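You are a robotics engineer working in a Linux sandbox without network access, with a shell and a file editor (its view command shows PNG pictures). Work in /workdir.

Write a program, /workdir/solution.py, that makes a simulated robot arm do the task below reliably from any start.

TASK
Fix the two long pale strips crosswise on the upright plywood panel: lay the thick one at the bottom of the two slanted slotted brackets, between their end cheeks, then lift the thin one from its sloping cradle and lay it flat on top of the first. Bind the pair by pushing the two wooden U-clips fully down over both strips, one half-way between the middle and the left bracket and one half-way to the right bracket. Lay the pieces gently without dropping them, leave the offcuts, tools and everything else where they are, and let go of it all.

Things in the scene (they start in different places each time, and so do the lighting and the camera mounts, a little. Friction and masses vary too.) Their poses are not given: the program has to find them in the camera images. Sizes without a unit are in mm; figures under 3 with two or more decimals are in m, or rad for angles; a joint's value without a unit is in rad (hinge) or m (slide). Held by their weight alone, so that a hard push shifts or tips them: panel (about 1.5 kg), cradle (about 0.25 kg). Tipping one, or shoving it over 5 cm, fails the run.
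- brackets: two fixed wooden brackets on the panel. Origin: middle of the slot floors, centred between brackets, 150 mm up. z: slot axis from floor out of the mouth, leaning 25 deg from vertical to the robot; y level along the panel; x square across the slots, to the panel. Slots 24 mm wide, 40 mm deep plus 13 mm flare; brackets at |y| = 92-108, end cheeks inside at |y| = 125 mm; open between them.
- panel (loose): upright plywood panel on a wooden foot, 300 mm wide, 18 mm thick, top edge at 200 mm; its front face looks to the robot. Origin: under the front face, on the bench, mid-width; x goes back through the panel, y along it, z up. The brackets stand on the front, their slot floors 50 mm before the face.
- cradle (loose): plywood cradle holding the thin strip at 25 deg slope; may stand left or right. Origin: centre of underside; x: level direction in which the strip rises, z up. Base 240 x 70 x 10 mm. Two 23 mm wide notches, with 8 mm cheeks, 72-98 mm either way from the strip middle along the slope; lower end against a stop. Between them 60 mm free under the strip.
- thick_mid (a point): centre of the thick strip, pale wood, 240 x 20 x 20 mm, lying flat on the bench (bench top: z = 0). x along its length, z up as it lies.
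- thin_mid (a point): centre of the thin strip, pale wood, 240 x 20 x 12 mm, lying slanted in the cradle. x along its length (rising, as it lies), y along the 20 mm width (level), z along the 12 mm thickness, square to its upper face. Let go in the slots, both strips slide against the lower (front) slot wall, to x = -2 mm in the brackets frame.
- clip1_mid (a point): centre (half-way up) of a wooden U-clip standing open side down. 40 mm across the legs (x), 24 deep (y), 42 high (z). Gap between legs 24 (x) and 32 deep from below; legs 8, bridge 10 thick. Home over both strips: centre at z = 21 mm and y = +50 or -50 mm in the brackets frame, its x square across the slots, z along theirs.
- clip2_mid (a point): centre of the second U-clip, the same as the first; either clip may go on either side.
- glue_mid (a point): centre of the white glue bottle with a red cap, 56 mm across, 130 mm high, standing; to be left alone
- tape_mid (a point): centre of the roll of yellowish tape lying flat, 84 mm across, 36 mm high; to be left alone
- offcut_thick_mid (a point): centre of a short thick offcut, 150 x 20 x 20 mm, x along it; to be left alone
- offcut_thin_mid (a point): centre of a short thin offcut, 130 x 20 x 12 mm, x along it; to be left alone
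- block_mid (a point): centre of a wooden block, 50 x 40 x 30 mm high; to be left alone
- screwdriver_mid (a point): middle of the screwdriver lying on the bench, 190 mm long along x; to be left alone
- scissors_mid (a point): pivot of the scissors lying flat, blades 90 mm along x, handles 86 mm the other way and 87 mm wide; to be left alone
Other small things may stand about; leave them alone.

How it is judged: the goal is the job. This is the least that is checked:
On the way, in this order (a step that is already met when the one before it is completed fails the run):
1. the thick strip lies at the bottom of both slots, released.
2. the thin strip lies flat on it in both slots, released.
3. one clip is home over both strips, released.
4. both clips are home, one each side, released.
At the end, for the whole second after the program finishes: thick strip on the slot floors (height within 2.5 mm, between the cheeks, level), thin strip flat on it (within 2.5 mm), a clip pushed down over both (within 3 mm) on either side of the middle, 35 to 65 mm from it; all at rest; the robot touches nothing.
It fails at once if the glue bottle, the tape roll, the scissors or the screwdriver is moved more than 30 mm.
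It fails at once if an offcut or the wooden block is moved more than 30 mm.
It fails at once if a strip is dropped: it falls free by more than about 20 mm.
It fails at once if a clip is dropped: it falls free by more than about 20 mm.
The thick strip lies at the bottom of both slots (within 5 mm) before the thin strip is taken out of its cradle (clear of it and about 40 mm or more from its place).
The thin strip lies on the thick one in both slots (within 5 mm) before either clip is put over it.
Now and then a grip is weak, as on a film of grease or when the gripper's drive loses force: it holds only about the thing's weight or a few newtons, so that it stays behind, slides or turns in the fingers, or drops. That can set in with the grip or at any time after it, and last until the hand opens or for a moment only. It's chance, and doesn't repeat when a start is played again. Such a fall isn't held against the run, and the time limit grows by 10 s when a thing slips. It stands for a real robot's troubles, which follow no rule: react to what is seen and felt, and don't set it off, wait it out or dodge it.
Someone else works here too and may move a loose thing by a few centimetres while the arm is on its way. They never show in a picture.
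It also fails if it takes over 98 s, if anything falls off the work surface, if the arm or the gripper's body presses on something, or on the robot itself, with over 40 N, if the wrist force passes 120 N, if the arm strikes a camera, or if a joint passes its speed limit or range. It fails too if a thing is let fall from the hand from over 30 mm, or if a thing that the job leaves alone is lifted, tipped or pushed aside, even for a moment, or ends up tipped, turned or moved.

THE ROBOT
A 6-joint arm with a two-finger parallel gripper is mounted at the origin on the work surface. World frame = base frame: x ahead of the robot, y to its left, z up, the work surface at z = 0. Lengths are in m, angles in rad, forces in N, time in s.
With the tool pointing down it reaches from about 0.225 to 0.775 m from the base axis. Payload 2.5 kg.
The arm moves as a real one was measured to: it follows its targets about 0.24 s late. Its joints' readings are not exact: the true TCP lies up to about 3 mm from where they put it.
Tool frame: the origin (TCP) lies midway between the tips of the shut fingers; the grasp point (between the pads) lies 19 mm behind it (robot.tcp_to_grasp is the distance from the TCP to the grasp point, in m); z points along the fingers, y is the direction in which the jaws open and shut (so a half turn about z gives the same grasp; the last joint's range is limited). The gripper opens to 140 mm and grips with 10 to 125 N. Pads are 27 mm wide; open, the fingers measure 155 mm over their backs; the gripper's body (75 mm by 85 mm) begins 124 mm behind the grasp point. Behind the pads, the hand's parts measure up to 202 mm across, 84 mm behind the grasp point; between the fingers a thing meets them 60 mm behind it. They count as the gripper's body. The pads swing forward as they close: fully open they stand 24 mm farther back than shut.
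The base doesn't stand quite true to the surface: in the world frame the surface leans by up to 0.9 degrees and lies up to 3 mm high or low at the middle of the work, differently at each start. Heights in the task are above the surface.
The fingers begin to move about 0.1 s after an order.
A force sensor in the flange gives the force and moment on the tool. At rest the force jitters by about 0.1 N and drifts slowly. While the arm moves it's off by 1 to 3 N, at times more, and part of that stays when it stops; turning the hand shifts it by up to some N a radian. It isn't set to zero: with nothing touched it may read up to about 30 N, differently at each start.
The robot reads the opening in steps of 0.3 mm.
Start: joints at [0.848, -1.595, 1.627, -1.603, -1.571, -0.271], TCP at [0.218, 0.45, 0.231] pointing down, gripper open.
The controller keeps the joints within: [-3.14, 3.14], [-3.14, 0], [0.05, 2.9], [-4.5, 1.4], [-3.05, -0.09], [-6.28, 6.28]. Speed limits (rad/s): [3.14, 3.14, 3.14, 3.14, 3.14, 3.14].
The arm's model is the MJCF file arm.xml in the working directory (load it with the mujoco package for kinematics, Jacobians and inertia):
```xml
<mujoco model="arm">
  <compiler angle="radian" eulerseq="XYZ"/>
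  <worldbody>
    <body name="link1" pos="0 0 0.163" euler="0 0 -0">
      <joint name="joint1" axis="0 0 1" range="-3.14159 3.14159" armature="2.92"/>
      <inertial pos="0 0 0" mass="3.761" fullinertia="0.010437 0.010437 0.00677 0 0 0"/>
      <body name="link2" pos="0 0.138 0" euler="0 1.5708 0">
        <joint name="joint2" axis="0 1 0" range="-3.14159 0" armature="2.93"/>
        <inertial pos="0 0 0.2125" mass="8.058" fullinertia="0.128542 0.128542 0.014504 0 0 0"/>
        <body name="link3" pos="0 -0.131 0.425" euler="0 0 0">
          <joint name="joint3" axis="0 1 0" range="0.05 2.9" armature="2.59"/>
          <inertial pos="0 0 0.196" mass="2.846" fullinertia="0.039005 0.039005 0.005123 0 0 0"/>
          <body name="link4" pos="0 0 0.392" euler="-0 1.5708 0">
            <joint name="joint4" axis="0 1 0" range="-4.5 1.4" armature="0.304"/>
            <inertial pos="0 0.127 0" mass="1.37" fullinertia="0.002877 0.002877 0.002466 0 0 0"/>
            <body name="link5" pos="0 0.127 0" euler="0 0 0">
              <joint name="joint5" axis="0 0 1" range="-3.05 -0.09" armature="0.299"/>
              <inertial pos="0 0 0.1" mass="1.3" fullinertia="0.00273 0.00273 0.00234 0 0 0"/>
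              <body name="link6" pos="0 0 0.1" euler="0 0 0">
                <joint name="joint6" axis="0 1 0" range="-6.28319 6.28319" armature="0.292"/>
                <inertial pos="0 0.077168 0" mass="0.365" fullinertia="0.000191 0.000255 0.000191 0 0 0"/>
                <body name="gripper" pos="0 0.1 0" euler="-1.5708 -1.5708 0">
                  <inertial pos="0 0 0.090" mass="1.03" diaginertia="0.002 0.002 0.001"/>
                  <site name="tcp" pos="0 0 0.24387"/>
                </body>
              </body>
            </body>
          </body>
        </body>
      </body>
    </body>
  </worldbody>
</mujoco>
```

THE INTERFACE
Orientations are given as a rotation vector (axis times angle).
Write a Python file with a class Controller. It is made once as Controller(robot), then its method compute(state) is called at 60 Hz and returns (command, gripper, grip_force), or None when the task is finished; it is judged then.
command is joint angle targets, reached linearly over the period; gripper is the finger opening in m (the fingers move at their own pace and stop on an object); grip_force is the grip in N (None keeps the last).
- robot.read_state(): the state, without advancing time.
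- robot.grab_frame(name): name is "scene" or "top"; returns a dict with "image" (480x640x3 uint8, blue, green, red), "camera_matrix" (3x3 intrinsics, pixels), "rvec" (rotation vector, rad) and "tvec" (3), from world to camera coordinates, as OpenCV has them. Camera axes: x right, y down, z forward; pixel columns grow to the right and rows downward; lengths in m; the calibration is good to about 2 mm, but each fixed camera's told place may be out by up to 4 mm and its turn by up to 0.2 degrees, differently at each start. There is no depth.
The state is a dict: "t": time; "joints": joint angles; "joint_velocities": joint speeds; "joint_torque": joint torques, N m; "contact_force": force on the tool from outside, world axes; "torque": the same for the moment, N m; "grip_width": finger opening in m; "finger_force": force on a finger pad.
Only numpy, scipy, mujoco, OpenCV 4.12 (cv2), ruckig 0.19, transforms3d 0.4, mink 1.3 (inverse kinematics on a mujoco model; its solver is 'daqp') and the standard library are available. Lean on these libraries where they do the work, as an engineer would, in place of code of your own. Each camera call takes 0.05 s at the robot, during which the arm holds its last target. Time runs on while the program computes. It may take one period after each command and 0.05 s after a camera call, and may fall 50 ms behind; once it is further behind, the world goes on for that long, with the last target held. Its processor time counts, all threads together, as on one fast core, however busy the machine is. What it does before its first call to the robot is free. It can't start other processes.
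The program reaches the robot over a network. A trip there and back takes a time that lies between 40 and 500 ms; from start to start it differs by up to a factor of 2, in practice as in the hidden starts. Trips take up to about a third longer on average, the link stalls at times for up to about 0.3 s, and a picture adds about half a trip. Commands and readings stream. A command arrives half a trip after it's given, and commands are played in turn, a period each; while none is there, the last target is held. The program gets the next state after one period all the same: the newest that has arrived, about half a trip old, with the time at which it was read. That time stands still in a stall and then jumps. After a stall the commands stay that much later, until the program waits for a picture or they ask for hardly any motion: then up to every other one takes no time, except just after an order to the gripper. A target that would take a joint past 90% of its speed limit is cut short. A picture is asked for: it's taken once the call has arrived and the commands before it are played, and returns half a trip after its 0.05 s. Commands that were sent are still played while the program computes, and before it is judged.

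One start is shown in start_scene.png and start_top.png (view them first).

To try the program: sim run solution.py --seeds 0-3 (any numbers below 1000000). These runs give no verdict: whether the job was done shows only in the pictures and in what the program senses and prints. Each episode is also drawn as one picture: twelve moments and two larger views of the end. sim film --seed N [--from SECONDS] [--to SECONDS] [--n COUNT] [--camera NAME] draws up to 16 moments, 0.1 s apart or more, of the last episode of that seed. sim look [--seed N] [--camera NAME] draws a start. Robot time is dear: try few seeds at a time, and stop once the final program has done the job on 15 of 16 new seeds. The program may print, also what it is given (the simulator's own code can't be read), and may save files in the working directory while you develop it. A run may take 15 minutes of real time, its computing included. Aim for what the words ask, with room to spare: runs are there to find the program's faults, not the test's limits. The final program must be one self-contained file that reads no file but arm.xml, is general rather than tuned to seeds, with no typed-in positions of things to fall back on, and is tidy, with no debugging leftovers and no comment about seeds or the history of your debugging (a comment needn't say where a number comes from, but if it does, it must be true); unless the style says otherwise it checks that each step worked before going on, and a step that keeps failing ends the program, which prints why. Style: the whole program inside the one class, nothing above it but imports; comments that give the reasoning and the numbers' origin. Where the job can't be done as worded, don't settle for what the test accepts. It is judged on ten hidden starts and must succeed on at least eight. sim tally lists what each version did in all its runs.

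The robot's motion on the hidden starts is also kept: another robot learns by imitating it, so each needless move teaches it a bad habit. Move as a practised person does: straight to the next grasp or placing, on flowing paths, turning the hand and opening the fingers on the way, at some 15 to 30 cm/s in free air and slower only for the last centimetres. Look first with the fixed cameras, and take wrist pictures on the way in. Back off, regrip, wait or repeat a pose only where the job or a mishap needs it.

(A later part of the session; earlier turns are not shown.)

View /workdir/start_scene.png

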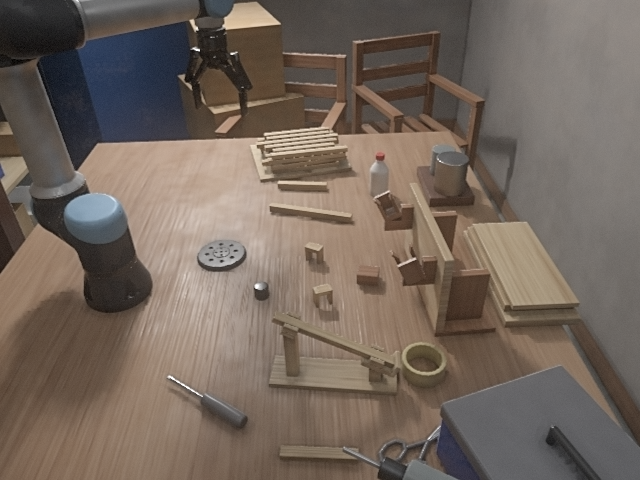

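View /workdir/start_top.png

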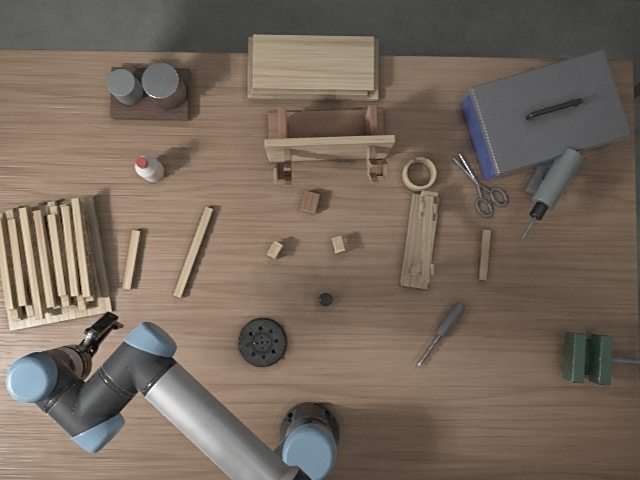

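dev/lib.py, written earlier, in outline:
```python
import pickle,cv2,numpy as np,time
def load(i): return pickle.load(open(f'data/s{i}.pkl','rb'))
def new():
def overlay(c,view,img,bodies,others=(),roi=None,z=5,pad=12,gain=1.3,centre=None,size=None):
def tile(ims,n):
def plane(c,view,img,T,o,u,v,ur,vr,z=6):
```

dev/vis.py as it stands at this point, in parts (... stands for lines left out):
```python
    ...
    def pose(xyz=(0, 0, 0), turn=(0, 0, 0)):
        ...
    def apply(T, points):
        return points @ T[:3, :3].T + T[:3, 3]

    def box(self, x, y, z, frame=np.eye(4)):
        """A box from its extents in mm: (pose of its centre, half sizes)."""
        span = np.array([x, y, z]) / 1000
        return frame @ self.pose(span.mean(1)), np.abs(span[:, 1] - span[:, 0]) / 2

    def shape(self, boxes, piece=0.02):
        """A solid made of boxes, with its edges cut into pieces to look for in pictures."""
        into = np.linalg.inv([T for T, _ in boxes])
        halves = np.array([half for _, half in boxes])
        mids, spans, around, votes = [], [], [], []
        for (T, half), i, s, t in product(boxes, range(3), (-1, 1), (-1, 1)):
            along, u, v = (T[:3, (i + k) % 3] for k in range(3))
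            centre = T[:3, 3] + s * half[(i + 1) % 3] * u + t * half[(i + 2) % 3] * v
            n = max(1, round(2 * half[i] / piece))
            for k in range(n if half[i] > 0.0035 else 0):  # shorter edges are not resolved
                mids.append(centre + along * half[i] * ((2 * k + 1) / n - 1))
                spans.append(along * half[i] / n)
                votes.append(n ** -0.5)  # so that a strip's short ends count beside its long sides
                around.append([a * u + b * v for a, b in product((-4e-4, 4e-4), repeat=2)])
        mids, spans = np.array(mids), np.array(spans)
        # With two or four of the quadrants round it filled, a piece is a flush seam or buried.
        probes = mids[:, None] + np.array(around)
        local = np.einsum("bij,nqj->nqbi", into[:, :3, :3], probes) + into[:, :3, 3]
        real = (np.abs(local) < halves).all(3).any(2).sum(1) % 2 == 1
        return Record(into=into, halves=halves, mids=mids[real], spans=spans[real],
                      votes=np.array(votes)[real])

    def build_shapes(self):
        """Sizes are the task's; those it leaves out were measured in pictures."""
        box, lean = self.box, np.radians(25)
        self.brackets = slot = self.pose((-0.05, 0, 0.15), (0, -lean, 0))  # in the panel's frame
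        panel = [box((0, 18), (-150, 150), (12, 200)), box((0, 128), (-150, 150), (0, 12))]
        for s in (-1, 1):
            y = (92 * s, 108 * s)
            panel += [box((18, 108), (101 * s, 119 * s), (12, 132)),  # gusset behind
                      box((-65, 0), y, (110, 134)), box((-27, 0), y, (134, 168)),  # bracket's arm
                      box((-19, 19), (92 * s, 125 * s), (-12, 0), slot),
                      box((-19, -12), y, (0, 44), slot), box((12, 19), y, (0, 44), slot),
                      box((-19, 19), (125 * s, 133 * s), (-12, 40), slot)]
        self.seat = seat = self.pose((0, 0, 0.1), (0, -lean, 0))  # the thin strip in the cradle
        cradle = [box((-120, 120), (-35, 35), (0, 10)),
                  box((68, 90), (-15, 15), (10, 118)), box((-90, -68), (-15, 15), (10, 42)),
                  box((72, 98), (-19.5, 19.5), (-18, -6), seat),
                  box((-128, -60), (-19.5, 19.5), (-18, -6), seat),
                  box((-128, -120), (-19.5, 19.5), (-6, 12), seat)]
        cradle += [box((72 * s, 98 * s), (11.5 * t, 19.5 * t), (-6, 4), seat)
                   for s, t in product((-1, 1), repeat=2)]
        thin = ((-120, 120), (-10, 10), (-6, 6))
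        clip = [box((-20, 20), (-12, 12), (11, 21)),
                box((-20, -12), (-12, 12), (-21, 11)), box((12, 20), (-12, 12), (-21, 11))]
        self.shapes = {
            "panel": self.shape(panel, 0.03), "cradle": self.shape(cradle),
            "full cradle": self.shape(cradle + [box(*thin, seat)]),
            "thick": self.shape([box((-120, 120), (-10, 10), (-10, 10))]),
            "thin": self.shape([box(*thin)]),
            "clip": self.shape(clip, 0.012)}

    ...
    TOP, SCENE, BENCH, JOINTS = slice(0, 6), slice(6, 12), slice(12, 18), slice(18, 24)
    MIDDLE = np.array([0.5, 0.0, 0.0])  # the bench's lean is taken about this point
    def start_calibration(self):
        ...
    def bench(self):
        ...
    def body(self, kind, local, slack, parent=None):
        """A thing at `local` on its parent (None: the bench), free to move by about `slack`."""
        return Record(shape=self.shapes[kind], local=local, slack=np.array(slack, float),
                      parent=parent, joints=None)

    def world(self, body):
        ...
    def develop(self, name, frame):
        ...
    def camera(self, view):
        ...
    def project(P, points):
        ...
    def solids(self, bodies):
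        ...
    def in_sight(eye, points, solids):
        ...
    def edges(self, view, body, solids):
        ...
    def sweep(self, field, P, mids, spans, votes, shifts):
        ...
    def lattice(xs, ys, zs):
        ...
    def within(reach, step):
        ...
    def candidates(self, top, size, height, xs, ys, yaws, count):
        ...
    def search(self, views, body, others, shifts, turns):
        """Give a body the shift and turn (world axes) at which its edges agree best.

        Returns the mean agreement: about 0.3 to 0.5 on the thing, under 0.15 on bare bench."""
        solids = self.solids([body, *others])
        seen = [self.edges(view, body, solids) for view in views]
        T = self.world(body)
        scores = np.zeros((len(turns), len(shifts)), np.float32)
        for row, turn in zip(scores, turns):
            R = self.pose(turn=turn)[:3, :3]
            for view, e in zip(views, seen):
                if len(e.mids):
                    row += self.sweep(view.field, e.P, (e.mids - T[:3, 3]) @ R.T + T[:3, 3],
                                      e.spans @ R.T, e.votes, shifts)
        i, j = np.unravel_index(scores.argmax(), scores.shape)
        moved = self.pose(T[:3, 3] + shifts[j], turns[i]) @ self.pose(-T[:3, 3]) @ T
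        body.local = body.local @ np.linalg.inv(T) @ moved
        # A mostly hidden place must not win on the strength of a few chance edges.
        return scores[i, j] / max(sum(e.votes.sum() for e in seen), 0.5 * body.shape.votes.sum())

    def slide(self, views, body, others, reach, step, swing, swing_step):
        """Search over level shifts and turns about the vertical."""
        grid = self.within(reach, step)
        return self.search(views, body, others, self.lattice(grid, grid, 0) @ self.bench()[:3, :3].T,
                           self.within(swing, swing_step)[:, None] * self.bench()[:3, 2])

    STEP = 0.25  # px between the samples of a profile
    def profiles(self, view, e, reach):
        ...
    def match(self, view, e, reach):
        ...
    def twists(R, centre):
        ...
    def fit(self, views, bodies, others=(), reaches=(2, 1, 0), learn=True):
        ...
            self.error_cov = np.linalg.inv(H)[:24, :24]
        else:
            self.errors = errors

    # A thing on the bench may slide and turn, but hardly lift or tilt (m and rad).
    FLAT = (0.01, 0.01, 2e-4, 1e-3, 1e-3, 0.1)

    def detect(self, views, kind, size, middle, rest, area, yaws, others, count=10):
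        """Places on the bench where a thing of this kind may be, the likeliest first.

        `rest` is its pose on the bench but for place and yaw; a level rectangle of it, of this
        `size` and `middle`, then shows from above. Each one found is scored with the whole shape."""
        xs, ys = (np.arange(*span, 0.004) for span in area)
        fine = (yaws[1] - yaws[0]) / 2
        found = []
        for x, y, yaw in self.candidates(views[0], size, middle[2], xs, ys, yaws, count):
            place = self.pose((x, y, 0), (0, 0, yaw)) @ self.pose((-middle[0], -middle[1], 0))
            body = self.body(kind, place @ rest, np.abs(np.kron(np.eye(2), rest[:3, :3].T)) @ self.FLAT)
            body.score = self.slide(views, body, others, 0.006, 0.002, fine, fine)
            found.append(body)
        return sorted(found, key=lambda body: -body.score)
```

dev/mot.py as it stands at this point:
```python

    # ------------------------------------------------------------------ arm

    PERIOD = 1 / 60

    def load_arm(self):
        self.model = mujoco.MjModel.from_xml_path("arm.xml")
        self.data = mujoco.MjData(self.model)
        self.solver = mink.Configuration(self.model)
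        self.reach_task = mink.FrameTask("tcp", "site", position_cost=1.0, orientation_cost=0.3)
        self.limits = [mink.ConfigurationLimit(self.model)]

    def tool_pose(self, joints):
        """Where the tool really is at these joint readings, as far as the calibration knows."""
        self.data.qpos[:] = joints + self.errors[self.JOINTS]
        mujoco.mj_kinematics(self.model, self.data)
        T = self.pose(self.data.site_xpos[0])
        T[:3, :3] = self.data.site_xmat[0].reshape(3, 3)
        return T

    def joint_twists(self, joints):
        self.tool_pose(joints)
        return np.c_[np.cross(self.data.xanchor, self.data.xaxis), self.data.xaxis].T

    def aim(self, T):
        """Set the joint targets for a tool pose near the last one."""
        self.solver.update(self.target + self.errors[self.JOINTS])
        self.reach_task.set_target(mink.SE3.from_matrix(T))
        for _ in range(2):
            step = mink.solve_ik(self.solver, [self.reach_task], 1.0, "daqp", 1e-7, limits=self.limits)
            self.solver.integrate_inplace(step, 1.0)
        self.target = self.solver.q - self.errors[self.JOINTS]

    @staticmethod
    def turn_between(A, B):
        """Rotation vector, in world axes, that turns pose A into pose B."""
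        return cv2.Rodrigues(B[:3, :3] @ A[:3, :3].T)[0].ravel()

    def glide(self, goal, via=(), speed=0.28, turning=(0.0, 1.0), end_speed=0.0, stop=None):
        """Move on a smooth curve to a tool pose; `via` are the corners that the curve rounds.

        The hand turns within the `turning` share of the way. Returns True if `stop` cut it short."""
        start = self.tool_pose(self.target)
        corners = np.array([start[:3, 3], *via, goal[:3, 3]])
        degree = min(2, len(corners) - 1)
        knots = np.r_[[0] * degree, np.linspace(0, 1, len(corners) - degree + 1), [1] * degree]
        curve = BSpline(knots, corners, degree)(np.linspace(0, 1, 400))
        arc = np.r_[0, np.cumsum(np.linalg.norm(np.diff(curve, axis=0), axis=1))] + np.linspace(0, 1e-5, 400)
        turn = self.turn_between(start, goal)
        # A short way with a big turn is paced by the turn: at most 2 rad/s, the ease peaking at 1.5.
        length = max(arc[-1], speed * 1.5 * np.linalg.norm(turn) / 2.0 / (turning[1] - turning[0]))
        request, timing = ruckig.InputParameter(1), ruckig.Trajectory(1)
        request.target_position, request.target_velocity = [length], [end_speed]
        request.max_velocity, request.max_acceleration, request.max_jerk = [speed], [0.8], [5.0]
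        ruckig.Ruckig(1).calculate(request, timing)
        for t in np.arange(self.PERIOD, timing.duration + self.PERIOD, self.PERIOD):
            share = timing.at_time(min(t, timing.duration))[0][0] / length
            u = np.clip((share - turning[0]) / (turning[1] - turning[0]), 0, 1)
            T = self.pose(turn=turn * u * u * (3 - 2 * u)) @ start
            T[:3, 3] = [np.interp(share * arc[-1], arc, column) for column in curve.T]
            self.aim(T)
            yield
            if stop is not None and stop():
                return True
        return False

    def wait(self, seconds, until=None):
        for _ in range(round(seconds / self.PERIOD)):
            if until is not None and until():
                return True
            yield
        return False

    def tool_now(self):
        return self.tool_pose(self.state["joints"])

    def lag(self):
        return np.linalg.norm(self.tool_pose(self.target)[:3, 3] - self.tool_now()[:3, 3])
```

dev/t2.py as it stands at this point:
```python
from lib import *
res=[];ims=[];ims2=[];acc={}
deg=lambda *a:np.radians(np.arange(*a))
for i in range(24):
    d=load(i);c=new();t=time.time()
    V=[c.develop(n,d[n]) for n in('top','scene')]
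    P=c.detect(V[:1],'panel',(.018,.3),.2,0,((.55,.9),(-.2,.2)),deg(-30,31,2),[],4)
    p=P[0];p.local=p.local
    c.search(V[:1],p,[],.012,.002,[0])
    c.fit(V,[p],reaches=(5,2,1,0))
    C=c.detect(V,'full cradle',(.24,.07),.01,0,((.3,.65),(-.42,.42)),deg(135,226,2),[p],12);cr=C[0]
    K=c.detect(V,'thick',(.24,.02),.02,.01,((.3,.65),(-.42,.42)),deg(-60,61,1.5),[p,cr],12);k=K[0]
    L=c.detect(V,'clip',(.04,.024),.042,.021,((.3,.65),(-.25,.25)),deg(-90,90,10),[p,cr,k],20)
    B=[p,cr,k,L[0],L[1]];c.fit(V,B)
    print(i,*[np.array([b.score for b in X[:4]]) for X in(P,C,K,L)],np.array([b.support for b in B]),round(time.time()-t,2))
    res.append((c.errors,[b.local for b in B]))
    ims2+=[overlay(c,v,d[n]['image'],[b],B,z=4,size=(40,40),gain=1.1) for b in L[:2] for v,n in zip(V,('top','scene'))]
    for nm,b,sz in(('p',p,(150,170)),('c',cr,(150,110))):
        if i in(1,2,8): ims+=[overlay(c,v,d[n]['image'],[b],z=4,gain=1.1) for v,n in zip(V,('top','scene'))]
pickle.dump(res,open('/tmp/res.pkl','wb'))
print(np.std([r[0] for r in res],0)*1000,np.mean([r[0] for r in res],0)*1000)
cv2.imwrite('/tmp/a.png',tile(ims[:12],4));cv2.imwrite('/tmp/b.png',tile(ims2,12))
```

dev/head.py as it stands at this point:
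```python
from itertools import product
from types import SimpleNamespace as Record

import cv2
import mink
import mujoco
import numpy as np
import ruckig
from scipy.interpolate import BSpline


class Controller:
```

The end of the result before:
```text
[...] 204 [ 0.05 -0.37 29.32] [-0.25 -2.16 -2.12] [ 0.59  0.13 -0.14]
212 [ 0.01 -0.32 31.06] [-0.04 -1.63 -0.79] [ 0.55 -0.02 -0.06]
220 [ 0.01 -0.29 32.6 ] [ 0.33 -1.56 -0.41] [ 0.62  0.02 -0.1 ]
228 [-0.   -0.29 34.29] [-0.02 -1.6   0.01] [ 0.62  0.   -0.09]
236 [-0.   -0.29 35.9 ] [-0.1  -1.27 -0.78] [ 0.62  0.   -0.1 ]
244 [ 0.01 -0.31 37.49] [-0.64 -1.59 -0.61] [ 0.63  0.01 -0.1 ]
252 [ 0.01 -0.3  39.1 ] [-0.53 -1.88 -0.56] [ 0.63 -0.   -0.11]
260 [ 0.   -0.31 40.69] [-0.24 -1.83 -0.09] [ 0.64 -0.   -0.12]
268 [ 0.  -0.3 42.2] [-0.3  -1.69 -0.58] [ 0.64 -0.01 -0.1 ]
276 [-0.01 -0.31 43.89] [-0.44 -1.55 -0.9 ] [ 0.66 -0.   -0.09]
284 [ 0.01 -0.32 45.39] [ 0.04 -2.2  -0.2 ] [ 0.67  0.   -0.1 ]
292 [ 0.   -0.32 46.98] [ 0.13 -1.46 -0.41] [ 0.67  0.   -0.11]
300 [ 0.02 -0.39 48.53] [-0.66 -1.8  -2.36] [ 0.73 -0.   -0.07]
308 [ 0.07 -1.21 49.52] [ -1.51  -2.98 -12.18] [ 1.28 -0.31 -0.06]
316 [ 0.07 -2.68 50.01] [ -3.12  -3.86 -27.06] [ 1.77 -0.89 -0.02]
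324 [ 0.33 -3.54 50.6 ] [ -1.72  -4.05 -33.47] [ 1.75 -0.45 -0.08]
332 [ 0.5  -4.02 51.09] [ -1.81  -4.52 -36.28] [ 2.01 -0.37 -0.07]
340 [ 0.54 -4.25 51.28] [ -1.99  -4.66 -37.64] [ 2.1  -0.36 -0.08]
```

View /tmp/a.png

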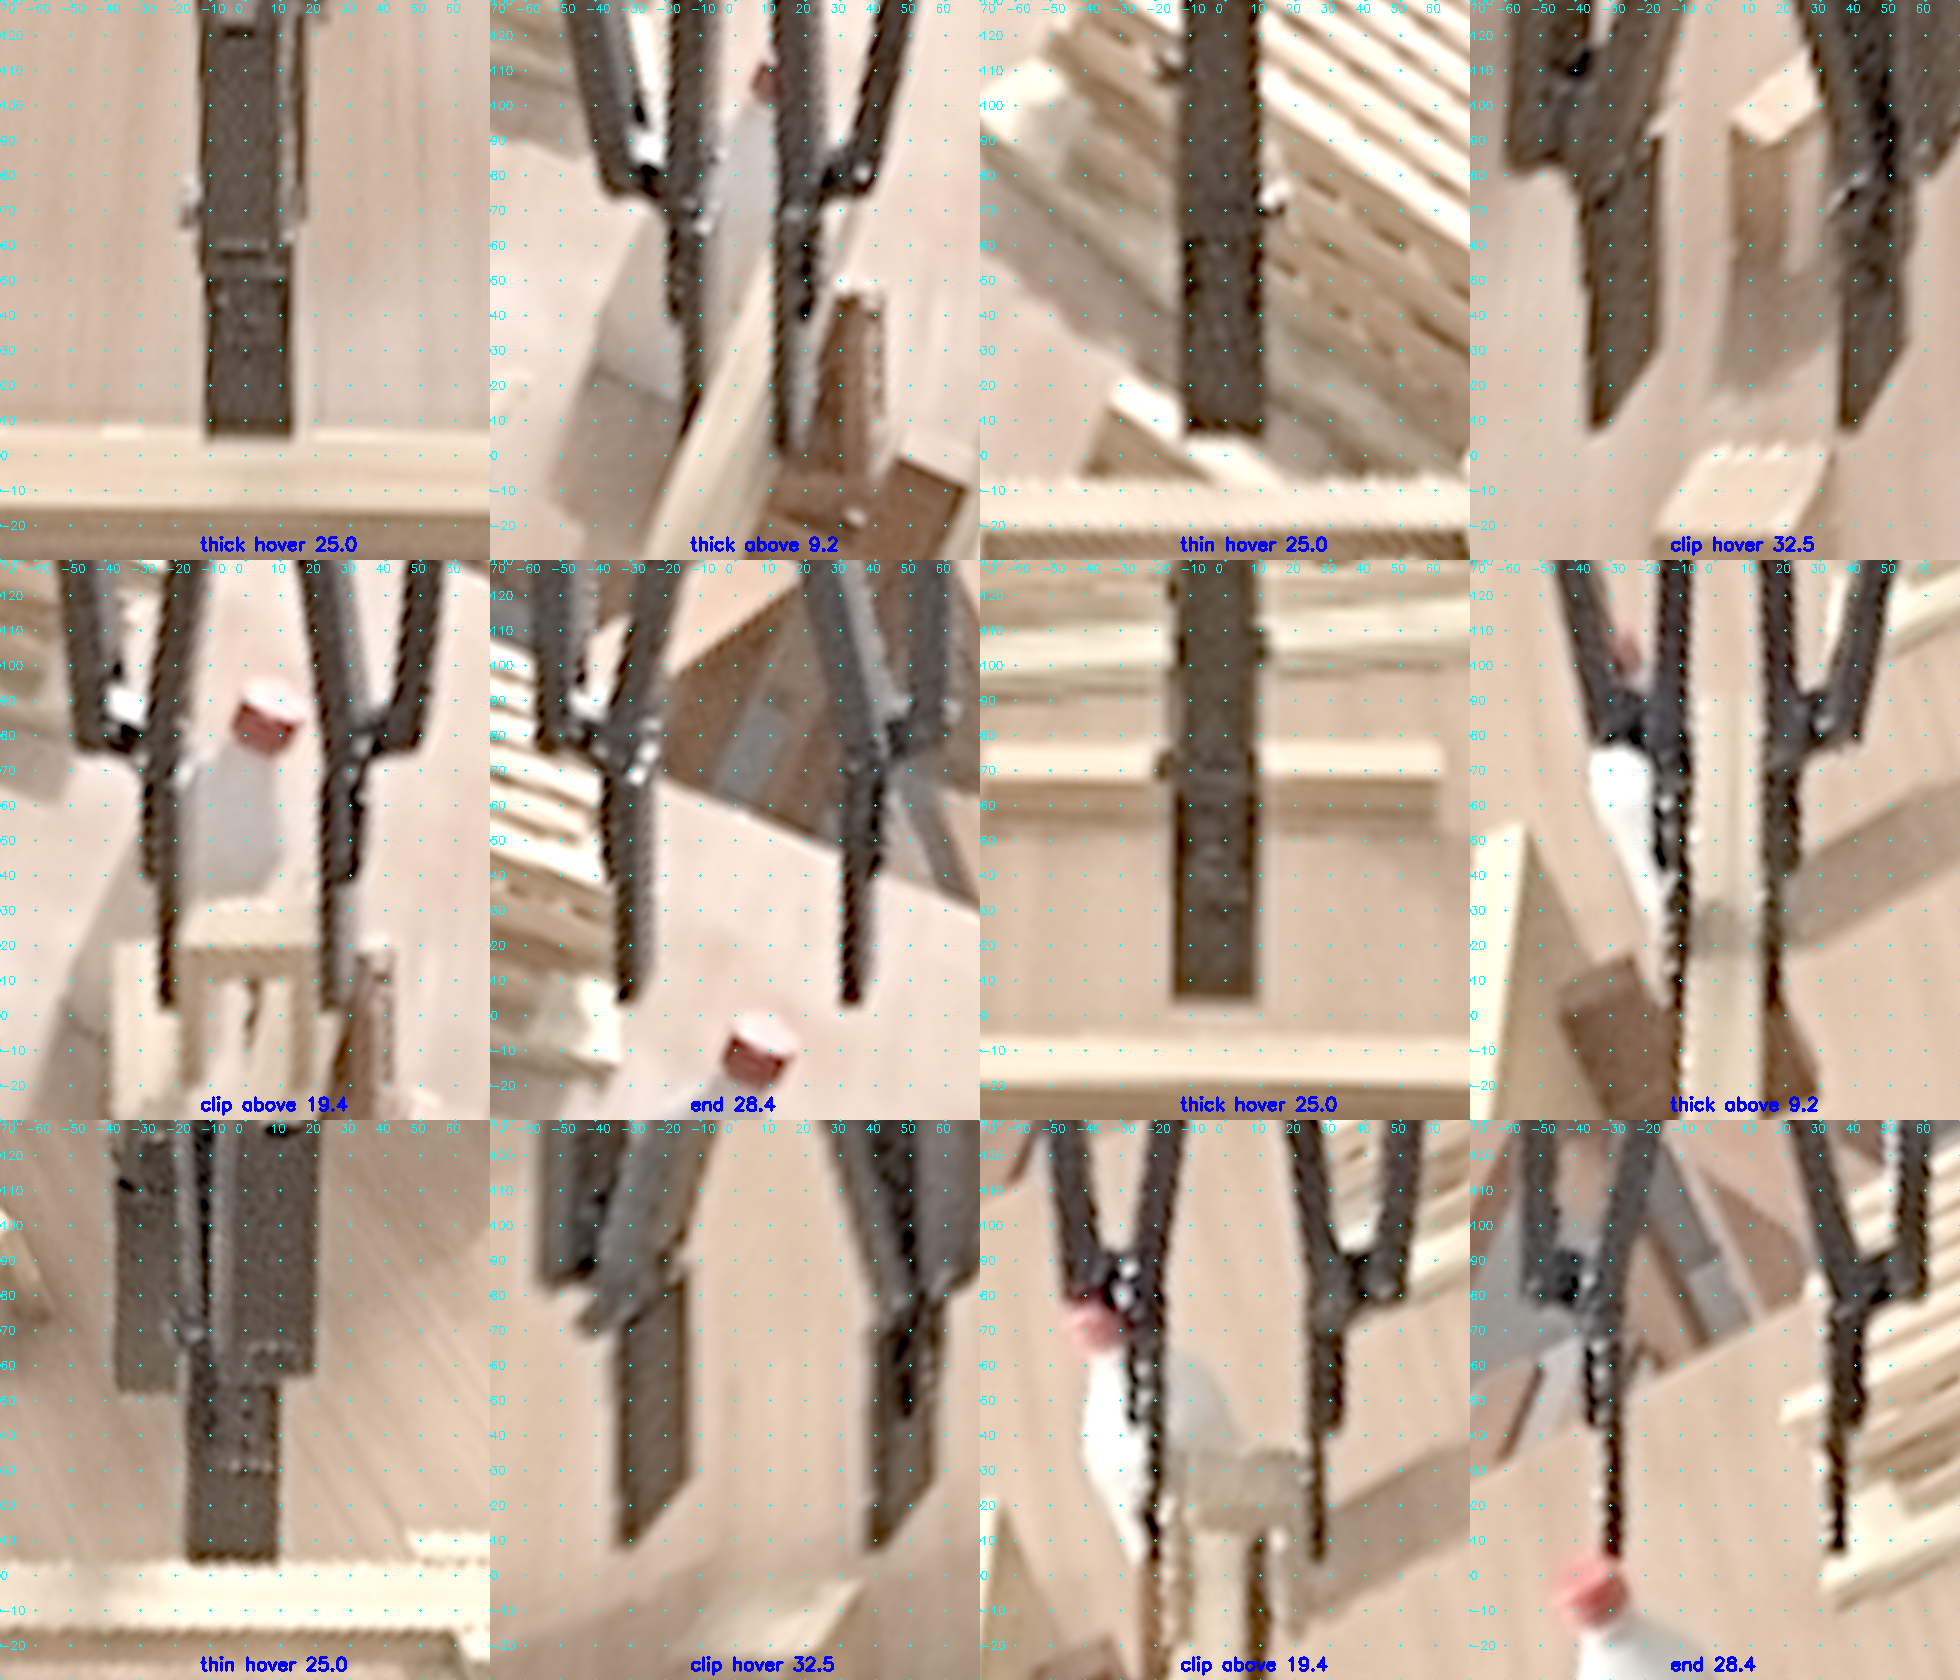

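```bash
cd /workdir/dev; python - <<'E'
s=open('vis.py').read()
s=s.replace('''    def shape(self, boxes, piece=0.02):
        """A solid made of boxes, with its edges cut into pieces to look for in pictures."""
        into = np.linalg.inv([T for T, _ in boxes])
        halves = np.array([half for _, half in boxes])''','''    def shape(self, boxes, piece=0.02, screens=()):
        """A solid made of boxes, with its edges cut into pieces to look for in pictures.

        `screens` are rough boxes, which only hide what is behind them."""
        into = np.linalg.inv([T for T, _ in [*boxes, *screens]])
        halves = np.array([half for _, half in [*boxes, *screens]])''')
s=s.replace('''        i, j = np.unravel_index(scores.argmax(), scores.shape)
''','''        # A place clearly away from the expected one has to be clearly better.
        size = np.abs(body.shape.mids).max()
        away = np.hypot(np.linalg.norm(shifts, axis=1), size * np.linalg.norm(turns, axis=1)[:, None])
        i, j = np.unravel_index((scores * (1 - 0.1 * np.tanh(away / 0.008))).argmax(), scores.shape)
''')
s=s.replace('''        return self.search(views, body, others, self.lattice(grid, grid, 0) @ self.bench()[:3, :3].T,
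                           self.within''','''        shifts = self.lattice(grid, grid, 0) @ self.bench()[:3, :3].T
        for twin in (other for other in others if other.shape is body.shape):
            apart = np.linalg.norm(self.world(body)[:3, 3] + shifts - self.world(twin)[:3, 3], axis=1)
            shifts = shifts[apart >= min(0.025, apart.max())]
        return self.search(views, body, others, shifts,
                           self.within''')
s=s.replace("return Record(shape=self.shapes[kind], local","return Record(kind=kind, shape=self.shapes[kind], local")
open('vis.py','w').write(s)
s=open('mot.py').read()
a=s.index("    def glide(");b=s.index("    def wait(")
s=s[:a]+'''    def path(self, goal, via=(), straight=0.0):
        """A smooth way from the present target to a tool pose, rounding the corners `via`.

        The hand turns only after the first `straight` metres, and is done just before the end."""
        start = self.tool_pose(self.target)
        corners = np.array([start[:3, 3], *via, goal[:3, 3]])
        degree = min(2, len(corners) - 1)
        knots = np.r_[[0] * degree, np.linspace(0, 1, len(corners) - degree + 1), [1] * degree]
        curve = BSpline(knots, corners, degree)(np.linspace(0, 1, 600))
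        arc = np.r_[0, np.cumsum(np.linalg.norm(np.diff(curve, axis=0), axis=1) + 1e-9)]
        turn, begin = self.turn_between(start, goal), min(0.5, straight / arc[-1])

        def at(share):
            u = np.clip((share - begin) / (0.95 - begin), 0, 1)
            T = self.pose(turn=turn * u * u * (3 - 2 * u)) @ start
            T[:3, 3] = [np.interp(share * arc[-1], arc, column) for column in curve.T]
            return T

        # The ease peaks at 1.5 times its mean rate.
        return Record(at=at, length=arc[-1], turn_rate=1.5 * np.linalg.norm(turn) / (0.95 - begin))

    def follow(self, path, speed, end_speed=0.0, stop=None):
        """Move along a path. Returns True if `stop` said so, and the arm has braked early."""
        length = max(path.length, speed * path.turn_rate / 1.8)  # turn at most 1.8 rad/s
        timer = ruckig.Ruckig(1, self.PERIOD)
        request, now = ruckig.InputParameter(1), ruckig.OutputParameter(1)
        request.target_position, request.target_velocity = [length], [end_speed]
        request.max_velocity, request.max_acceleration, request.max_jerk = [speed], [0.8], [5.0]
        stopped, result = False, ruckig.Result.Working
        while result == ruckig.Result.Working:
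            result = timer.update(request, now)
            now.pass_to_input(request)
            self.aim(path.at(min(1, now.new_position[0] / length)))
            yield
            if not stopped and stop is not None and stop():
                stopped, result = True, ruckig.Result.Working
                request.control_interface = ruckig.ControlInterface.Velocity
                request.target_velocity = [0.0]
                request.max_acceleration, request.max_jerk = [2.0], [25.0]
        return stopped

    def clearance(self, poses, points, obstacles):
        """For each tool pose, the least distance of these tool points from the obstacles."""
        into, halves = self.solids(obstacles)
        spots = np.array([self.apply(T, points) for T in poses])
        local = np.einsum("bij,npj->npbi", into[:, :3, :3], spots) + into[:, :3, 3]
        return np.linalg.norm(np.maximum(np.abs(local) - halves, 0), axis=3).min((1, 2))

    def travel(self, goal, entry, stop=None):
        """Go to a tool pose on the lowest clear curve: out along `self.exit`, in against `entry`."""
        start, end = self.tool_pose(self.target)[:3, 3], goal[:3, 3]
        first = [start + 0.6 * self.exit, start + 1.4 * self.exit] if self.exit.any() else []
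        straight, self.exit = np.linalg.norm(self.exit), np.zeros(3)
        last = end + min(0.05, 0.3 * np.linalg.norm(end - start)) * entry
        points = self.lattice((-0.014, 0.014), (-0.035, 0.035), (0, -0.05))  # the fingers
        if self.held is not None:
            points = np.r_[points, self.apply(self.held.local, self.held.shape.mids)]
        obstacles = [b for b in self.things() if b is not self.held] + self.bottles
        shares = np.linspace(0, 1, 30)
        for arch in np.arange(0, 0.25, 0.025):
            middle = 0.6 * (first[-1] if first else start) + 0.4 * last + (0, 0, arch)
            path = self.path(goal, [*first, middle, last] if arch else [*first, last], straight)
            room = self.clearance([path.at(s) for s in shares], points, obstacles)
            # 30 mm of room, also for a thing that is moved meanwhile; less where the way must
            # come close, at its two ends.
            gone, left = path.length * shares - straight, path.length * (1 - shares) - 0.02
            wanted = np.minimum(0.03, np.minimum(0.7 * room[0] + 0.2 * gone, 0.7 * room[-1] + 0.2 * left))
            if (room >= wanted).all():
                break
        return (yield from self.follow(path, 0.28, stop=stop))

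'''+s[b:s.index("    def lag(")]
s+='''    def feel(self):
        """Returns a function that tells the force felt since now, along a world direction."""
        zero = np.mean(self.forces, 0)  # the sensor's offset changes with every move
        return lambda direction: (np.mean(list(self.forces)[-2:], 0) - zero) @ direction
'''
open('mot.py','w').write(s)
s=open('head.py').read()
s="from collections import deque\n"+s+'''    """Lays two strips in the slotted brackets and binds them with two clips.

    Seeing: box models of the things are fitted to the edges in both pictures. The fingers are
    fitted too, which ties the cameras to the arm far better than the given calibration does;
    the clips, with 2 mm of play each way, need that.

    Moving: each piece is one curve to just above it, a look (it may have been moved), the grasp,
    one curve to just above its seat, a look (it may have slipped), and a descent ended by touch.
    The job is a generator that yields once per control period.
    """

    class Mishap(Exception):
        """A step went wrong in a way that another try may mend."""

    class Failure(Exception):
        """The job cannot go on."""

    PERIOD = 1 / 60
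    # The arm was measured to trail its target by a plain delay and a first-order lag of 0.13 s.
    # Leading the target by most of that lag makes it arrive without a long creep.
    LEAD = 0.11
    SQUEEZE = 25.0  # N; ample for the pieces, yet a blocked one slides before the panel is shoved

    def __init__(self, robot):
        cv2.setNumThreads(1)
        self.build_shapes()
        self.start_calibration()
        self.load_arm()
        self.robot = robot
        self.state = robot.read_state()
        self.target = np.array(self.state["joints"])
        self.opening = self.state["grip_width"]
        self.forces = deque(maxlen=5)
        self.held = None
        self.exit = np.zeros(3)  # the straight way out of where the hand is
        self.script = self.job()

    def compute(self, state):
        self.state, before = state, self.target
        self.forces.append(np.array(state["contact_force"]))
        try:
            next(self.script)
        except StopIteration:
            return None
        except self.Failure as why:
            print(f"Giving up: {why}.")
            return None
        return self.target + (self.target - before) * self.LEAD / self.PERIOD, self.opening, self.SQUEEZE

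'''
open('head.py','w').write(s)
E
sed -i '/^    PERIOD = 1 \/ 60$/,+1d' mot.py
cat > see.py <<'E'
    # ------------------------------------------------------------------ keeping track of things

    def things(self):
        return [self.panel, self.cradle, *self.pieces]

    def hand(self):
        """The fingers as a body to fit, with the rest of the robot as screens."""
        joints, half = np.array(self.state["joints"]), 500 * self.state["grip_width"]
        # The pads swing on 100 mm links, so that they stand 24 mm farther back when fully open.
        back = 101 - np.sqrt(100 ** 2 - (half - 5) ** 2)
        fingers, screens = [], [self.box((-40, 40), (-45, 45), (-245, -140))]
        for s in (-1, 1):
            fingers += [self.box((-13.5, 13.5), (s * half, s * (half + 7)), (-back - 38, -back)),
                        self.box((-13.5, 13.5), (s * half, s * (half + 11)), (-back - 66, -back - 38))]
            screens += [self.box((-20, 20), (s * 5, s * max(65, half + 35)), (-160, -back - 65))]
        to_tool = np.linalg.inv(self.tool_pose(joints))
        for link, extents in {"link2": ((-65, 65), (-70, 70), (-65, 490)),
                              "link3": ((-50, 50), (-60, 55), (-60, 440)),
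                              "link4": ((-48, 48), (0, 175), (-65, 60)),
                              "link5": ((-48, 48), (-65, 100), (52, 148))}.items():
            T = self.pose(self.data.body(link).xpos)
            T[:3, :3] = self.data.body(link).xmat.reshape(3, 3)
            screens.append(self.box(*extents, to_tool @ T))
        return Record(shape=self.shape(fingers, 0.01, screens), local=np.eye(4), parent=None,
                      joints=joints, slack=np.array([1e-4, 1e-4, 7e-4, 1e-4, 1e-4, 1e-4]))

    def pictures(self):
        frames = {name: self.robot.grab_frame(name) for name in ("top", "scene")}
        self.state = self.robot.read_state()
        # Let the calibration give a little at each look, since it is only right locally.
        camera = [3e-4] * 3 + [1e-4] * 3
        self.error_cov += np.diag(np.square(camera + camera + [0] * 6 + [2e-4] * 6))
        return [self.develop(name, frame) for name, frame in frames.items()]

    def survey(self):
        """Find everything, anywhere within reach in front of the robot."""
        views = self.first_views = self.pictures()
        hand, level = self.hand(), np.eye(4)

        def degrees(*span):
            return np.radians(np.arange(*span))

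        def best(found, least):
            if not found or found[0].score < least:
                raise self.Failure("a piece, the panel or the cradle is not to be seen")
            return found[0]

        # The panel faces the robot. Being large, it also brings the two cameras to agree.
        self.panel = best(self.detect(views[:1], "panel", (0.018, 0.3), (0.009, 0, 0.2), level,
                                      ((0.5, 0.9), (-0.25, 0.25)), degrees(-40, 41, 2), [hand], 5), 0.15)
        self.fit(views, [self.panel], [hand], reaches=(5, 2, 1))
        known, area = [hand, self.panel], ((0.3, self.panel.local[0, 3] - 0.04), (-0.42, 0.42))
        full = best(self.detect(views, "full cradle", (0.24, 0.07), (0, 0, 0.01), level, area,
                                degrees(0, 180, 2), known, 8, flip=True), 0.17)
        self.cradle = self.body("cradle", full.local, self.FLAT)
        thin = self.body("thin", self.seat, self.SEATED, self.cradle)
        known += [self.cradle, thin]
        thick = best(self.detect(views, "thick", (0.24, 0.02), (0, 0, 0.02), self.pose((0, 0, 0.01)),
                                 area, degrees(0, 180, 1.5), known), 0.22)
        found = self.detect(views, "clip", (0.04, 0.024), (0, 0, 0.042), self.pose((0, 0, 0.021)),
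                            area, degrees(0, 180, 10), known + [thick], 25)
        one = best(found, 0.22)
        other = best([c for c in found if np.linalg.norm((c.local - one.local)[:3, 3]) > 0.025], 0.22)
        # The left clip goes on first: the scene camera, on the right, then has a free view of each.
        self.pieces = [thick, thin, *sorted((one, other), key=lambda clip: -clip.local[1, 3])]
        homes = [self.pose((-0.002, 0, z), (0, 0, np.pi / 2)) for z in (0.01, 0.026)]
        homes += [self.pose((-0.002, y, 0.021)) for y in (0.05, -0.05)]
        for piece, home in zip(self.pieces, homes):
            piece.home, piece.done, piece.mishaps = home, False, 0
        self.fit(views, self.things(), [hand])
        self.bottles = self.find_bottles(views[0])

    def find_bottles(self, top):
        """The glue bottle, known by its red cap, is the one tall thing near the ways."""
        red = (top.image[..., 1] > 0.8 * top.image[..., 0] + 20).astype(np.uint8)
        _, _, stats, middles = cv2.connectedComponentsWithStats(red)
        P, eye = self.camera(top)
        rays = [np.linalg.solve(P[:, :3], (*uv, 1)) for uv in middles[1:][stats[1:, cv2.CC_STAT_AREA] > 20]]
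        return [self.body("bottle", self.pose(eye + ray * (0.13 - eye[2]) / ray[2]), self.FLAT) for ray in rays]

    def look(self, wanted):
        """Take pictures and bring all poses up to date, that of the `wanted` piece above all."""
        views, hand = self.pictures(), self.hand()
        if self.held is not None:
            self.held.parent = hand
        everything = [hand, *self.things()]

        def but(body):
            return [b for b in everything if b is not body]

        for body in self.things():
            if body.parent is None and body.slack.min() < 5e-4:  # it stands flat on the bench
                target = body is wanted or body is wanted.parent
                if (self.slide(views, body, but(body), 0.002, 0.002, 0, 1) < 0.17 and self.held is None
                        or target):
                    size = np.abs(body.shape.mids).max()
                    self.slide(views, body, but(body), 0.05, 0.0025, min(0.7, 0.05 / size), 0.003 / size)
        if self.slide(views, self.panel, but(self.panel), 0.002, 0.002, 0, 1) < 0.17:
            self.slide(views, self.panel, but(self.panel), 0.05, 0.0025, 0.25, 0.02)
        self.fit(views, [hand, self.panel], self.things()[1:], reaches=(3, 1))
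        if self.held is not None:  # between the pads it can only slide, and turn about their axis
            R, long = self.world(hand)[:3, :3], self.held.kind != "clip"
            shifts = self.lattice(self.within(0.03 if long else 0.01, 0.002), 0, np.arange(-0.01, 0.02, 0.002))
            turns = self.within(0.6, 0.025 if long else 0.1)[:, None] * R[:, 1]
            self.held.score = self.search(views, self.held, but(self.held), shifts @ R.T, turns)
        fitted = [b for b in everything if b in (hand, self.panel, wanted, wanted.parent) or b.parent is self.panel]
        self.fit(views, fitted, [b for b in everything if b not in fitted], reaches=(1, 1, 0))
        return views, hand

E
cat > job.py <<'E'

    # ------------------------------------------------------------------ the job

    # By kind: width gripped, opening for the grasp, depth of the fingertips under the piece's
    # middle, and height over the seat from which it is let down.
    # The tips stop 7 mm over the bench for the thick strip and 3 mm short of the thin one's
    # underside, so as not to land on the thick one. The strips wait higher than the flares
    # reach, the clips 20 mm over the strips.
    HANDLING = {"thick": Record(width=0.02, opening=0.046, depth=0.003, hover=0.07),
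                "thin": Record(width=0.02, opening=0.046, depth=0.004, hover=0.05),
                "clip": Record(width=0.04, opening=0.062, depth=0.0, hover=0.052)}
    SEATED = (0.002, 0.001, 0.001, 0.01, 0.01, 0.01)

    def nearest(self, poses):
        """Of some tool poses, the one that needs the least turning."""
        now = self.tool_pose(self.target)
        return min(poses, key=lambda T: np.linalg.norm(self.turn_between(now, T)))

    def grasp_pose(self, piece):
        """Jaws across the strip's width, or across the clip's legs: that centres each piece
        in the hand in the very direction in which its seat is tight."""
        grip = self.pose((0, 0, -self.HANDLING[piece.kind].depth), (np.pi, 0, 0))
        yaws = (np.pi / 2, -np.pi / 2) if piece.kind == "clip" else (0, np.pi)
        return self.nearest([self.world(piece) @ grip @ self.pose(turn=(0, 0, yaw)) for yaw in yaws])

    def seat_pose(self, piece, height=0.0, across=0.0):
        """Tool pose that holds the piece at this height over its seat."""
        home = self.pose((across, 0, height)) @ piece.home
        if piece.kind != "clip":
            home[0, 3] += 0.0015  # clear of both walls; it slides to the front one when let go
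        T = self.world(self.panel) @ self.brackets @ home
        return self.nearest([T @ self.pose(turn=(0, 0, yaw)) @ np.linalg.inv(piece.local) for yaw in (0, np.pi)])

    def seat_error(self, piece):
        """The piece's place relative to its seat, in the brackets' axes."""
        return (np.linalg.inv(self.world(self.panel) @ self.brackets) @ self.world(piece) - piece.home)[:3, 3]

    def empty(self):
        return self.state["grip_width"] < self.HANDLING[self.held.kind].width - 0.006

    def pick(self, piece):
        self.opening = self.HANDLING[piece.kind].opening
        back = self.pose((0, 0, -0.045))
        grasp = self.grasp_pose(piece)
        yield from self.travel(grasp @ back, -grasp[:3, 2])
        views, hand = self.look(piece)
        if piece.support < 0.35:
            raise self.Mishap("it is not where it was")
        grasp = self.grasp_pose(piece)
        up, felt = -grasp[:3, 2], self.feel()
        path = self.path(grasp, [grasp[:3, 3] + h * up for h in (0.04, 0.025)])
        self.exit = 0.03 * up
        if (yield from self.follow(path, 0.12, stop=lambda: felt(up) > 10)):
            raise self.Mishap("the fingers were blocked")
        self.opening = 0.0
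        yield from self.wait(1.2, lambda: self.state["finger_force"] > 0.5 * self.SQUEEZE)
        if abs(self.state["grip_width"] - self.HANDLING[piece.kind].width) > 0.005:
            raise self.Mishap("the fingers did not close on it")
        self.take_hold(piece, grasp)

    def take_hold(self, piece, grasp):
        piece.rested = Record(local=piece.local, parent=piece.parent, slack=piece.slack)
        piece.local = np.linalg.inv(grasp) @ self.world(piece)
        piece.parent, self.held = self.hand(), piece
        piece.slack = np.abs(np.kron(np.eye(2), piece.local[:3, :3].T)) @ (0.003, 2e-4, 0.002, 0.005, 0.02, 0.003)

    def carry(self, piece):
        """Bring the piece over its seat and see how it lies in the hand."""
        hover = self.HANDLING[piece.kind].hover
        for _ in range(3):
            up = (self.world(self.panel) @ self.brackets)[:3, 2]
            if (yield from self.travel(self.seat_pose(piece, hover), up, self.empty)):
                raise self.Mishap("it slipped out of the fingers")
            self.look(piece)
            if self.empty():
                raise self.Mishap("it slipped out of the fingers")
            goal, now = self.seat_pose(piece, hover), self.tool_pose(self.target)
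            if np.linalg.norm((goal - now)[:3, 3]) < 0.012 and np.linalg.norm(self.turn_between(now, goal)) < 0.1:
                return

    def lower(self, piece, across):
        """Let the piece down until it is felt to bear. False if that came too early."""
        up, felt = (self.world(self.panel) @ self.brackets)[:3, 2], self.feel()
        hover, creep = self.HANDLING[piece.kind].hover, 0.007
        seat = self.seat_pose(piece, 0, across)
        near = self.pose(0.002 * up) @ seat
        path = self.path(near, [seat[:3, 3] + (hover - h) * up for h in (0.005, 0.016)])
        blocked = yield from self.follow(path, 0.06, creep, lambda: felt(up) > 7 or self.empty())
        if not blocked:
            # Readings are some 0.25 s stale and the arm gives 1 mm per 10 N: at a creep the
            # push ends near 15 N. A weak grip lets the piece slide, and is never felt to bear.
            felt = self.feel()
            for depth in np.arange(0, 0.008, creep * self.PERIOD):
                self.aim(self.pose(-depth * up) @ near)
                yield
                if felt(up) > 3:
                    break
        if self.empty():
            raise self.Mishap("it slipped out of the fingers")
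        return not blocked and (self.tool_now() - seat)[:3, 3] @ up < 0.004

    def place(self, piece):
        for across in (0, 0.0018, -0.0018):  # if it catches on an edge, try a little to each side
            yield from self.carry(piece)
            if (yield from self.lower(piece, across)):
                break
        else:
            raise self.Failure(f"the {piece.kind} does not go into its seat")
        self.opening = self.HANDLING[piece.kind].width + 0.016
        yield from self.wait(1.5, lambda: self.state["grip_width"] > self.HANDLING[piece.kind].width + 0.003)
        T = self.world(self.panel) @ self.brackets
        piece.local, piece.parent, piece.slack = self.brackets @ piece.home, self.panel, np.array(self.SEATED)
        self.held, self.exit, piece.done = None, 0.03 * T[:3, 2], True

    def job(self):
        self.survey()
        try:
            for piece in self.pieces:
                yield from self.pick(piece)
                yield from self.place(piece)
        except self.Mishap as why:
            yield from self.wait(1)
            self.look(piece)
            raise self.Failure(why)
        yield from self.follow(self.path(self.pose(2.5 * self.exit) @ self.tool_pose(self.target)), 0.2)
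        self.look(piece)
E
python - <<'E'
s=open('vis.py').read()
s=s.replace("others, count=10):","others, count=10, flip=False):")
s=s.replace('''        for x, y, yaw in self.candidates(views[0], size, middle[2], xs, ys, yaws, count):
            place = self.pose((x, y, 0), (0, 0, yaw)) @''','''        places = self.candidates(views[0], size, middle[2], xs, ys, yaws, count)
        for (x, y, yaw), half_turn in product(places, (0, np.pi) if flip else (0,)):
            place = self.pose((x, y, 0), (0, 0, yaw + half_turn)) @''')
s=s.replace('''            "clip": self.shape(clip, 0.012)}''','''            "clip": self.shape(clip, 0.012),
            "bottle": self.shape([box((-28, 28), (-28, 28), (-130, 0))])}''')
open('vis.py','w').write(s)
s=open('head.py').read()
s=s.replace("from types import SimpleNamespace as Record\n","")
s=s.replace('''    class Mishap(''','''    class Record:
        """A bag of named values."""

        def __init__(self, **values):
            self.__dict__.update(values)

    class Mishap(''')
open('head.py','w').write(s)
import re
for f in('vis.py','mot.py','see.py','job.py'):
    s=open(f).read(); s=re.sub(r'(return|=) Record\(',r'\1 self.Record(',s); open(f,'w').write(s)
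E
cat > wrap.py <<'E'


_Base=Controller
import time,pickle,zlib
np.set_printoptions(precision=1,suppress=True,linewidth=200)
class Spy:
    def __init__(s,r,o): s.r=r;s.o=o;s.tcp_to_grasp=r.tcp_to_grasp
    def read_state(s): return s.r.read_state()
    def grab_frame(s,n):
        f=s.r.grab_frame(n);s.o._f[n]=f;return f
class Controller(_Base):
    def __init__(s,robot):
        s._f={};s._log=[];s._pics=[];s._tag='';s._msg=[];s._id='%06d'%(time.time_ns()//1000%1000000)
        super().__init__(Spy(robot,s));print('log',s._id)
    def say(s,*a):
        m=' '.join(str(x) for x in ('%.1f'%s.state['t'],)+a);s._msg.append(m);print(m)
    def dump(s): pickle.dump(dict(log=s._log,pics=s._pics,msg=s._msg),open('/workdir/dev/data/r_%s.pkl'%s._id,'wb'))
    def compute(s,state):
        try: r=super().compute(state)
        except Exception: s.dump();raise
        if r is None: s.dump()
        else: s._log.append((s._tag,dict(state),s.target.copy(),s.opening))
        return r
    def snap(s,tag):
        s._pics.append(dict(tag=tag,frames=dict(s._f),state=dict(s.state),errors=s.errors.copy(),cov=s.error_cov.copy(),things=[(b.kind,s.world(b)) for b in s.things()]))
    def survey(s):
        super().survey();s.snap('survey');s.say('survey',*['%s %.2f'%(b.kind,b.support) for b in s.things()],len(s.bottles))
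    def look(s,w,*a,**k):
        W=s.world(w);l0=w.local;t=time.process_time();r=super().look(w,*a,**k);t=time.process_time()-t;s.snap(s._tag);h=r[1]
        d=(w.local-l0)[:3,3] if s.held is w else (s.world(w)-W)[:3,3]
        rot=np.degrees(s.turn_between(l0,w.local))
        s.say(' look',s._tag,'cpu%.2f'%t,'hand %.2f dz%.1f'%(h.support,h.local[2,3]*1000),'pan %.2f'%s.panel.support,'sup %.2f'%w.support,'d',d*1000,rot,*['| %s %.2f %s'%(p.kind,p.support,s.seat_error(p)*1000) for p in s.pieces if p.parent is s.panel])
        return r
    def pick(s,p,*a):
        s._tag='pick '+p.kind
        try: return (yield from super().pick(p,*a))
        except s.Mishap as e: s.say('MISHAP',e);s.dump();raise
    def place(s,p,*a):
        s._tag='carry '+p.kind
        try: return (yield from super().place(p,*a))
        except s.Mishap as e: s.say('MISHAP',e);s.dump();raise
    def lower(s,p,a):
        s._tag='lower '+p.kind;n=len(s._log);r=yield from super().lower(p,a)
        S=s.world(s.panel)@s.brackets;L=s._log[n:]
        M=np.array([(l[1]['torque']-L[0][1]['torque'])@S[:3,:3] for l in L]);F=np.array([(l[1]['contact_force']-L[0][1]['contact_force'])@S[:3,:3] for l in L])
        k=max(5,len(L)-25)
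        s.say(' lower',p.kind,r,'gap',(s.tool_now()-s.seat_pose(p))[:3,3]@S[:3,:3]*1000,'My %.2f..%.2f Mx %.2f'%(M[:k,1].min(),M[:k,1].max(),abs(M[:k,0]).max()),'Fz %.1f %.1f'%(F[:k,2].max(),F[-1,2]))
        s._tag='after '+p.kind
        return r
E
cat > build.sh <<'E'
cd /workdir/dev; (cat head.py vis.py; echo; cat see.py; tail -n +2 mot.py; cat job.py) > ../solution.py; cat ../solution.py wrap.py > run.py
E
sh build.sh; sed -i "s/^exec(.*/exec(open('..\/solution.py').read())/" lib.py
cat > t2.py <<'E'
from lib import *
class R:
    def __init__(s,d): s.d=d
    def read_state(s): return s.d['state']
    def grab_frame(s,n): return s.d[n]
for i in range(24):
    c=Controller(R(load(i)));t=time.time();c.survey()
    print(i,np.array([b.support for b in c.things()]),np.array([getattr(b,'score',0) for b in c.things()]),*[(b.local[:2,3]*1000).round() for b in c.things()+c.bottles if b.parent is None],round(time.time()-t,2))
E
OMP_NUM_THREADS=1 python t2.py
```

```text
0 [0.67 0.56 0.79 0.74 0.7  0.68] [0.28 0.   0.58 0.   0.43 0.43] [691.  50.] [ 470. -305.] [454. 292.] [456.  63.] [451. -74.] [656. 429.] 0.79
1 [0.67 0.55 0.74 0.62 0.73 0.7 ] [0.31 0.   0.45 0.   0.44 0.46] [690.  28.] [ 457. -284.] [461. 279.] [479.  78.] [480. -49.] [649. 434.] [492. 627.] 0.73
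2 [0.69 0.62 0.72 0.69 0.73 0.72] [0.34 0.   0.44 0.   0.39 0.4 ] [697.  29.] [453. 279.] [ 443. -275.] [466.  87.] [452. -63.] [628. 402.] [512. 634.] 0.8
3 [0.66 0.59 0.65 0.73 0.75 0.71] [0.3  0.   0.48 0.   0.54 0.44] [684. -16.] [ 488. -277.] [466. 285.] [462.  66.] [443. -82.] [639. 414.] 0.8
4 [0.7  0.65 0.73 0.7  0.69 0.67] [0.3  0.   0.41 0.   0.52 0.42] [671. -29.] [485. 290.] [ 483. -296.] [440.  49.] [ 448. -105.] [643. 439.] 0.73
5 [0.68 0.6  0.62 0.56 0.68 0.78] [0.31 0.   0.5  0.   0.46 0.52] [707.   2.] [ 482. -288.] [468. 266.] [475.  58.] [476. -65.] [620. 425.] 0.81
6 [0.62 0.61 0.76 0.62 0.63 0.75] [0.31 0.   0.51 0.   0.42 0.47] [679.   1.] [464. 294.] [ 464. -304.] [466.  72.] [471. -68.] [613. 444.] 0.78
7 [0.67 0.6  0.74 0.66 0.6  0.71] [0.31 0.   0.4  0.   0.44 0.44] [687.  49.] [488. 286.] [ 448. -291.] [410. 277.] [467.  85.] [636. 428.] 0.79
8 [0.65 0.6  0.71 0.63 0.69 0.63] [0.3  0.   0.41 0.   0.38 0.37] [694.  39.] [ 479. -292.] [453. 305.] [470.  86.] [444. -70.] [633. 423.] 0.85
9 [0.7  0.65 0.79 0.67 0.77 0.75] [0.35 0.   0.46 0.   0.47 0.41] [708. -19.] [480. 310.] [ 443. -290.] [471.  68.] [473. -43.] [618. 420.] 0.82
10 [0.66 0.58 0.7  0.66 0.74 0.79] [0.32 0.   0.44 0.   0.4  0.5 ] [712. -28.] [ 465. -270.] [468. 278.] [473.  56.] [477. -88.] [648. 409.] 0.84
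11 [0.69 0.62 0.72 0.73 0.78 0.68] [0.31 0.   0.46 0.   0.52 0.38] [670. -18.] [ 483. -281.] [442. 302.] [463.  93.] [453. -74.] [647. 405.] [471. 621.] 0.72
12 [0.67 0.63 0.74 0.67 0.62 0.73] [0.32 0.   0.52 0.   0.4  0.45] [683.  46.] [ 489. -275.] [460. 281.] [478.  63.] [480. -48.] [621. 441.] 0.76
13 [0.69 0.59 0.78 0.68 0.73 0.76] [0.33 0.   0.52 0.   0.47 0.46] [711.  23.] [458. 287.] [ 464. -302.] [464.  75.] [471. -91.] 0.76
14 [0.68 0.57 0.7  0.7  0.66 0.71] [0.3  0.   0.42 0.   0.42 0.46] [672.  49.] [ 482. -290.] [471. 311.] [474.  58.] [459. -83.] [605. 404.] 0.72
15 [0.7  0.65 0.75 0.72 0.74 0.78] [0.36 0.   0.47 0.   0.5  0.55] [697.  49.] [484. 284.] [ 487. -308.] [455.  93.] [454. -44.] [639. 423.] 0.78
16 [0.67 0.67 0.75 0.73 0.7  0.7 ] [0.3  0.   0.41 0.   0.48 0.47] [699.  32.] [471. 276.] [ 462. -271.] [450.  80.] [476. -79.] 0.72
17 [0.68 0.61 0.75 0.62 0.82 0.74] [0.29 0.   0.46 0.   0.6  0.46] [680. -30.] [451. 283.] [ 459. -303.] [444.  69.] [473. -47.] [647. 423.] 0.75
18 [0.67 0.53 0.7  0.7  0.71 0.72] [0.28 0.   0.4  0.   0.47 0.46] [695. -39.] [ 470. -274.] [453. 306.] [446.  75.] [452. -73.] [619. 449.] 0.79
19 [0.67 0.65 0.74 0.6  0.71 0.7 ] [0.33 0.   0.42 0.   0.52 0.42] [708.  35.] [475. 282.] [ 479. -292.] [462.  68.] [462. -79.] [654. 404.] 0.8
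20 [0.68 0.6  0.67 0.58 0.75 0.72] [0.33 0.   0.47 0.   0.48 0.53] [674.  40.] [ 472. -302.] [456. 262.] [456. 107.] [456. -63.] [637. 409.] 0.78
21 [0.66 0.65 0.73 0.66 0.75 0.74] [0.34 0.   0.44 0.   0.48 0.48] [705.  14.] [476. 313.] [ 491. -280.] [450. 111.] [468. -77.] [624. 444.] 0.83
22 [0.63 0.6  0.7  0.66 0.75 0.63] [0.32 0.   0.43 0.   0.48 0.46] [684. -28.] [463. 312.] [ 440. -286.] [442.  72.] [ 446. -103.] [638. 429.] 0.8
23 [0.67 0.57 0.69 0.51 0.66 0.72] [0.32 0.   0.44 0.   0.35 0.39] [699.  14.] [ 476. -291.] [473. 305.] [467.  87.] [466. -74.] [649. 444.] 0.86
```

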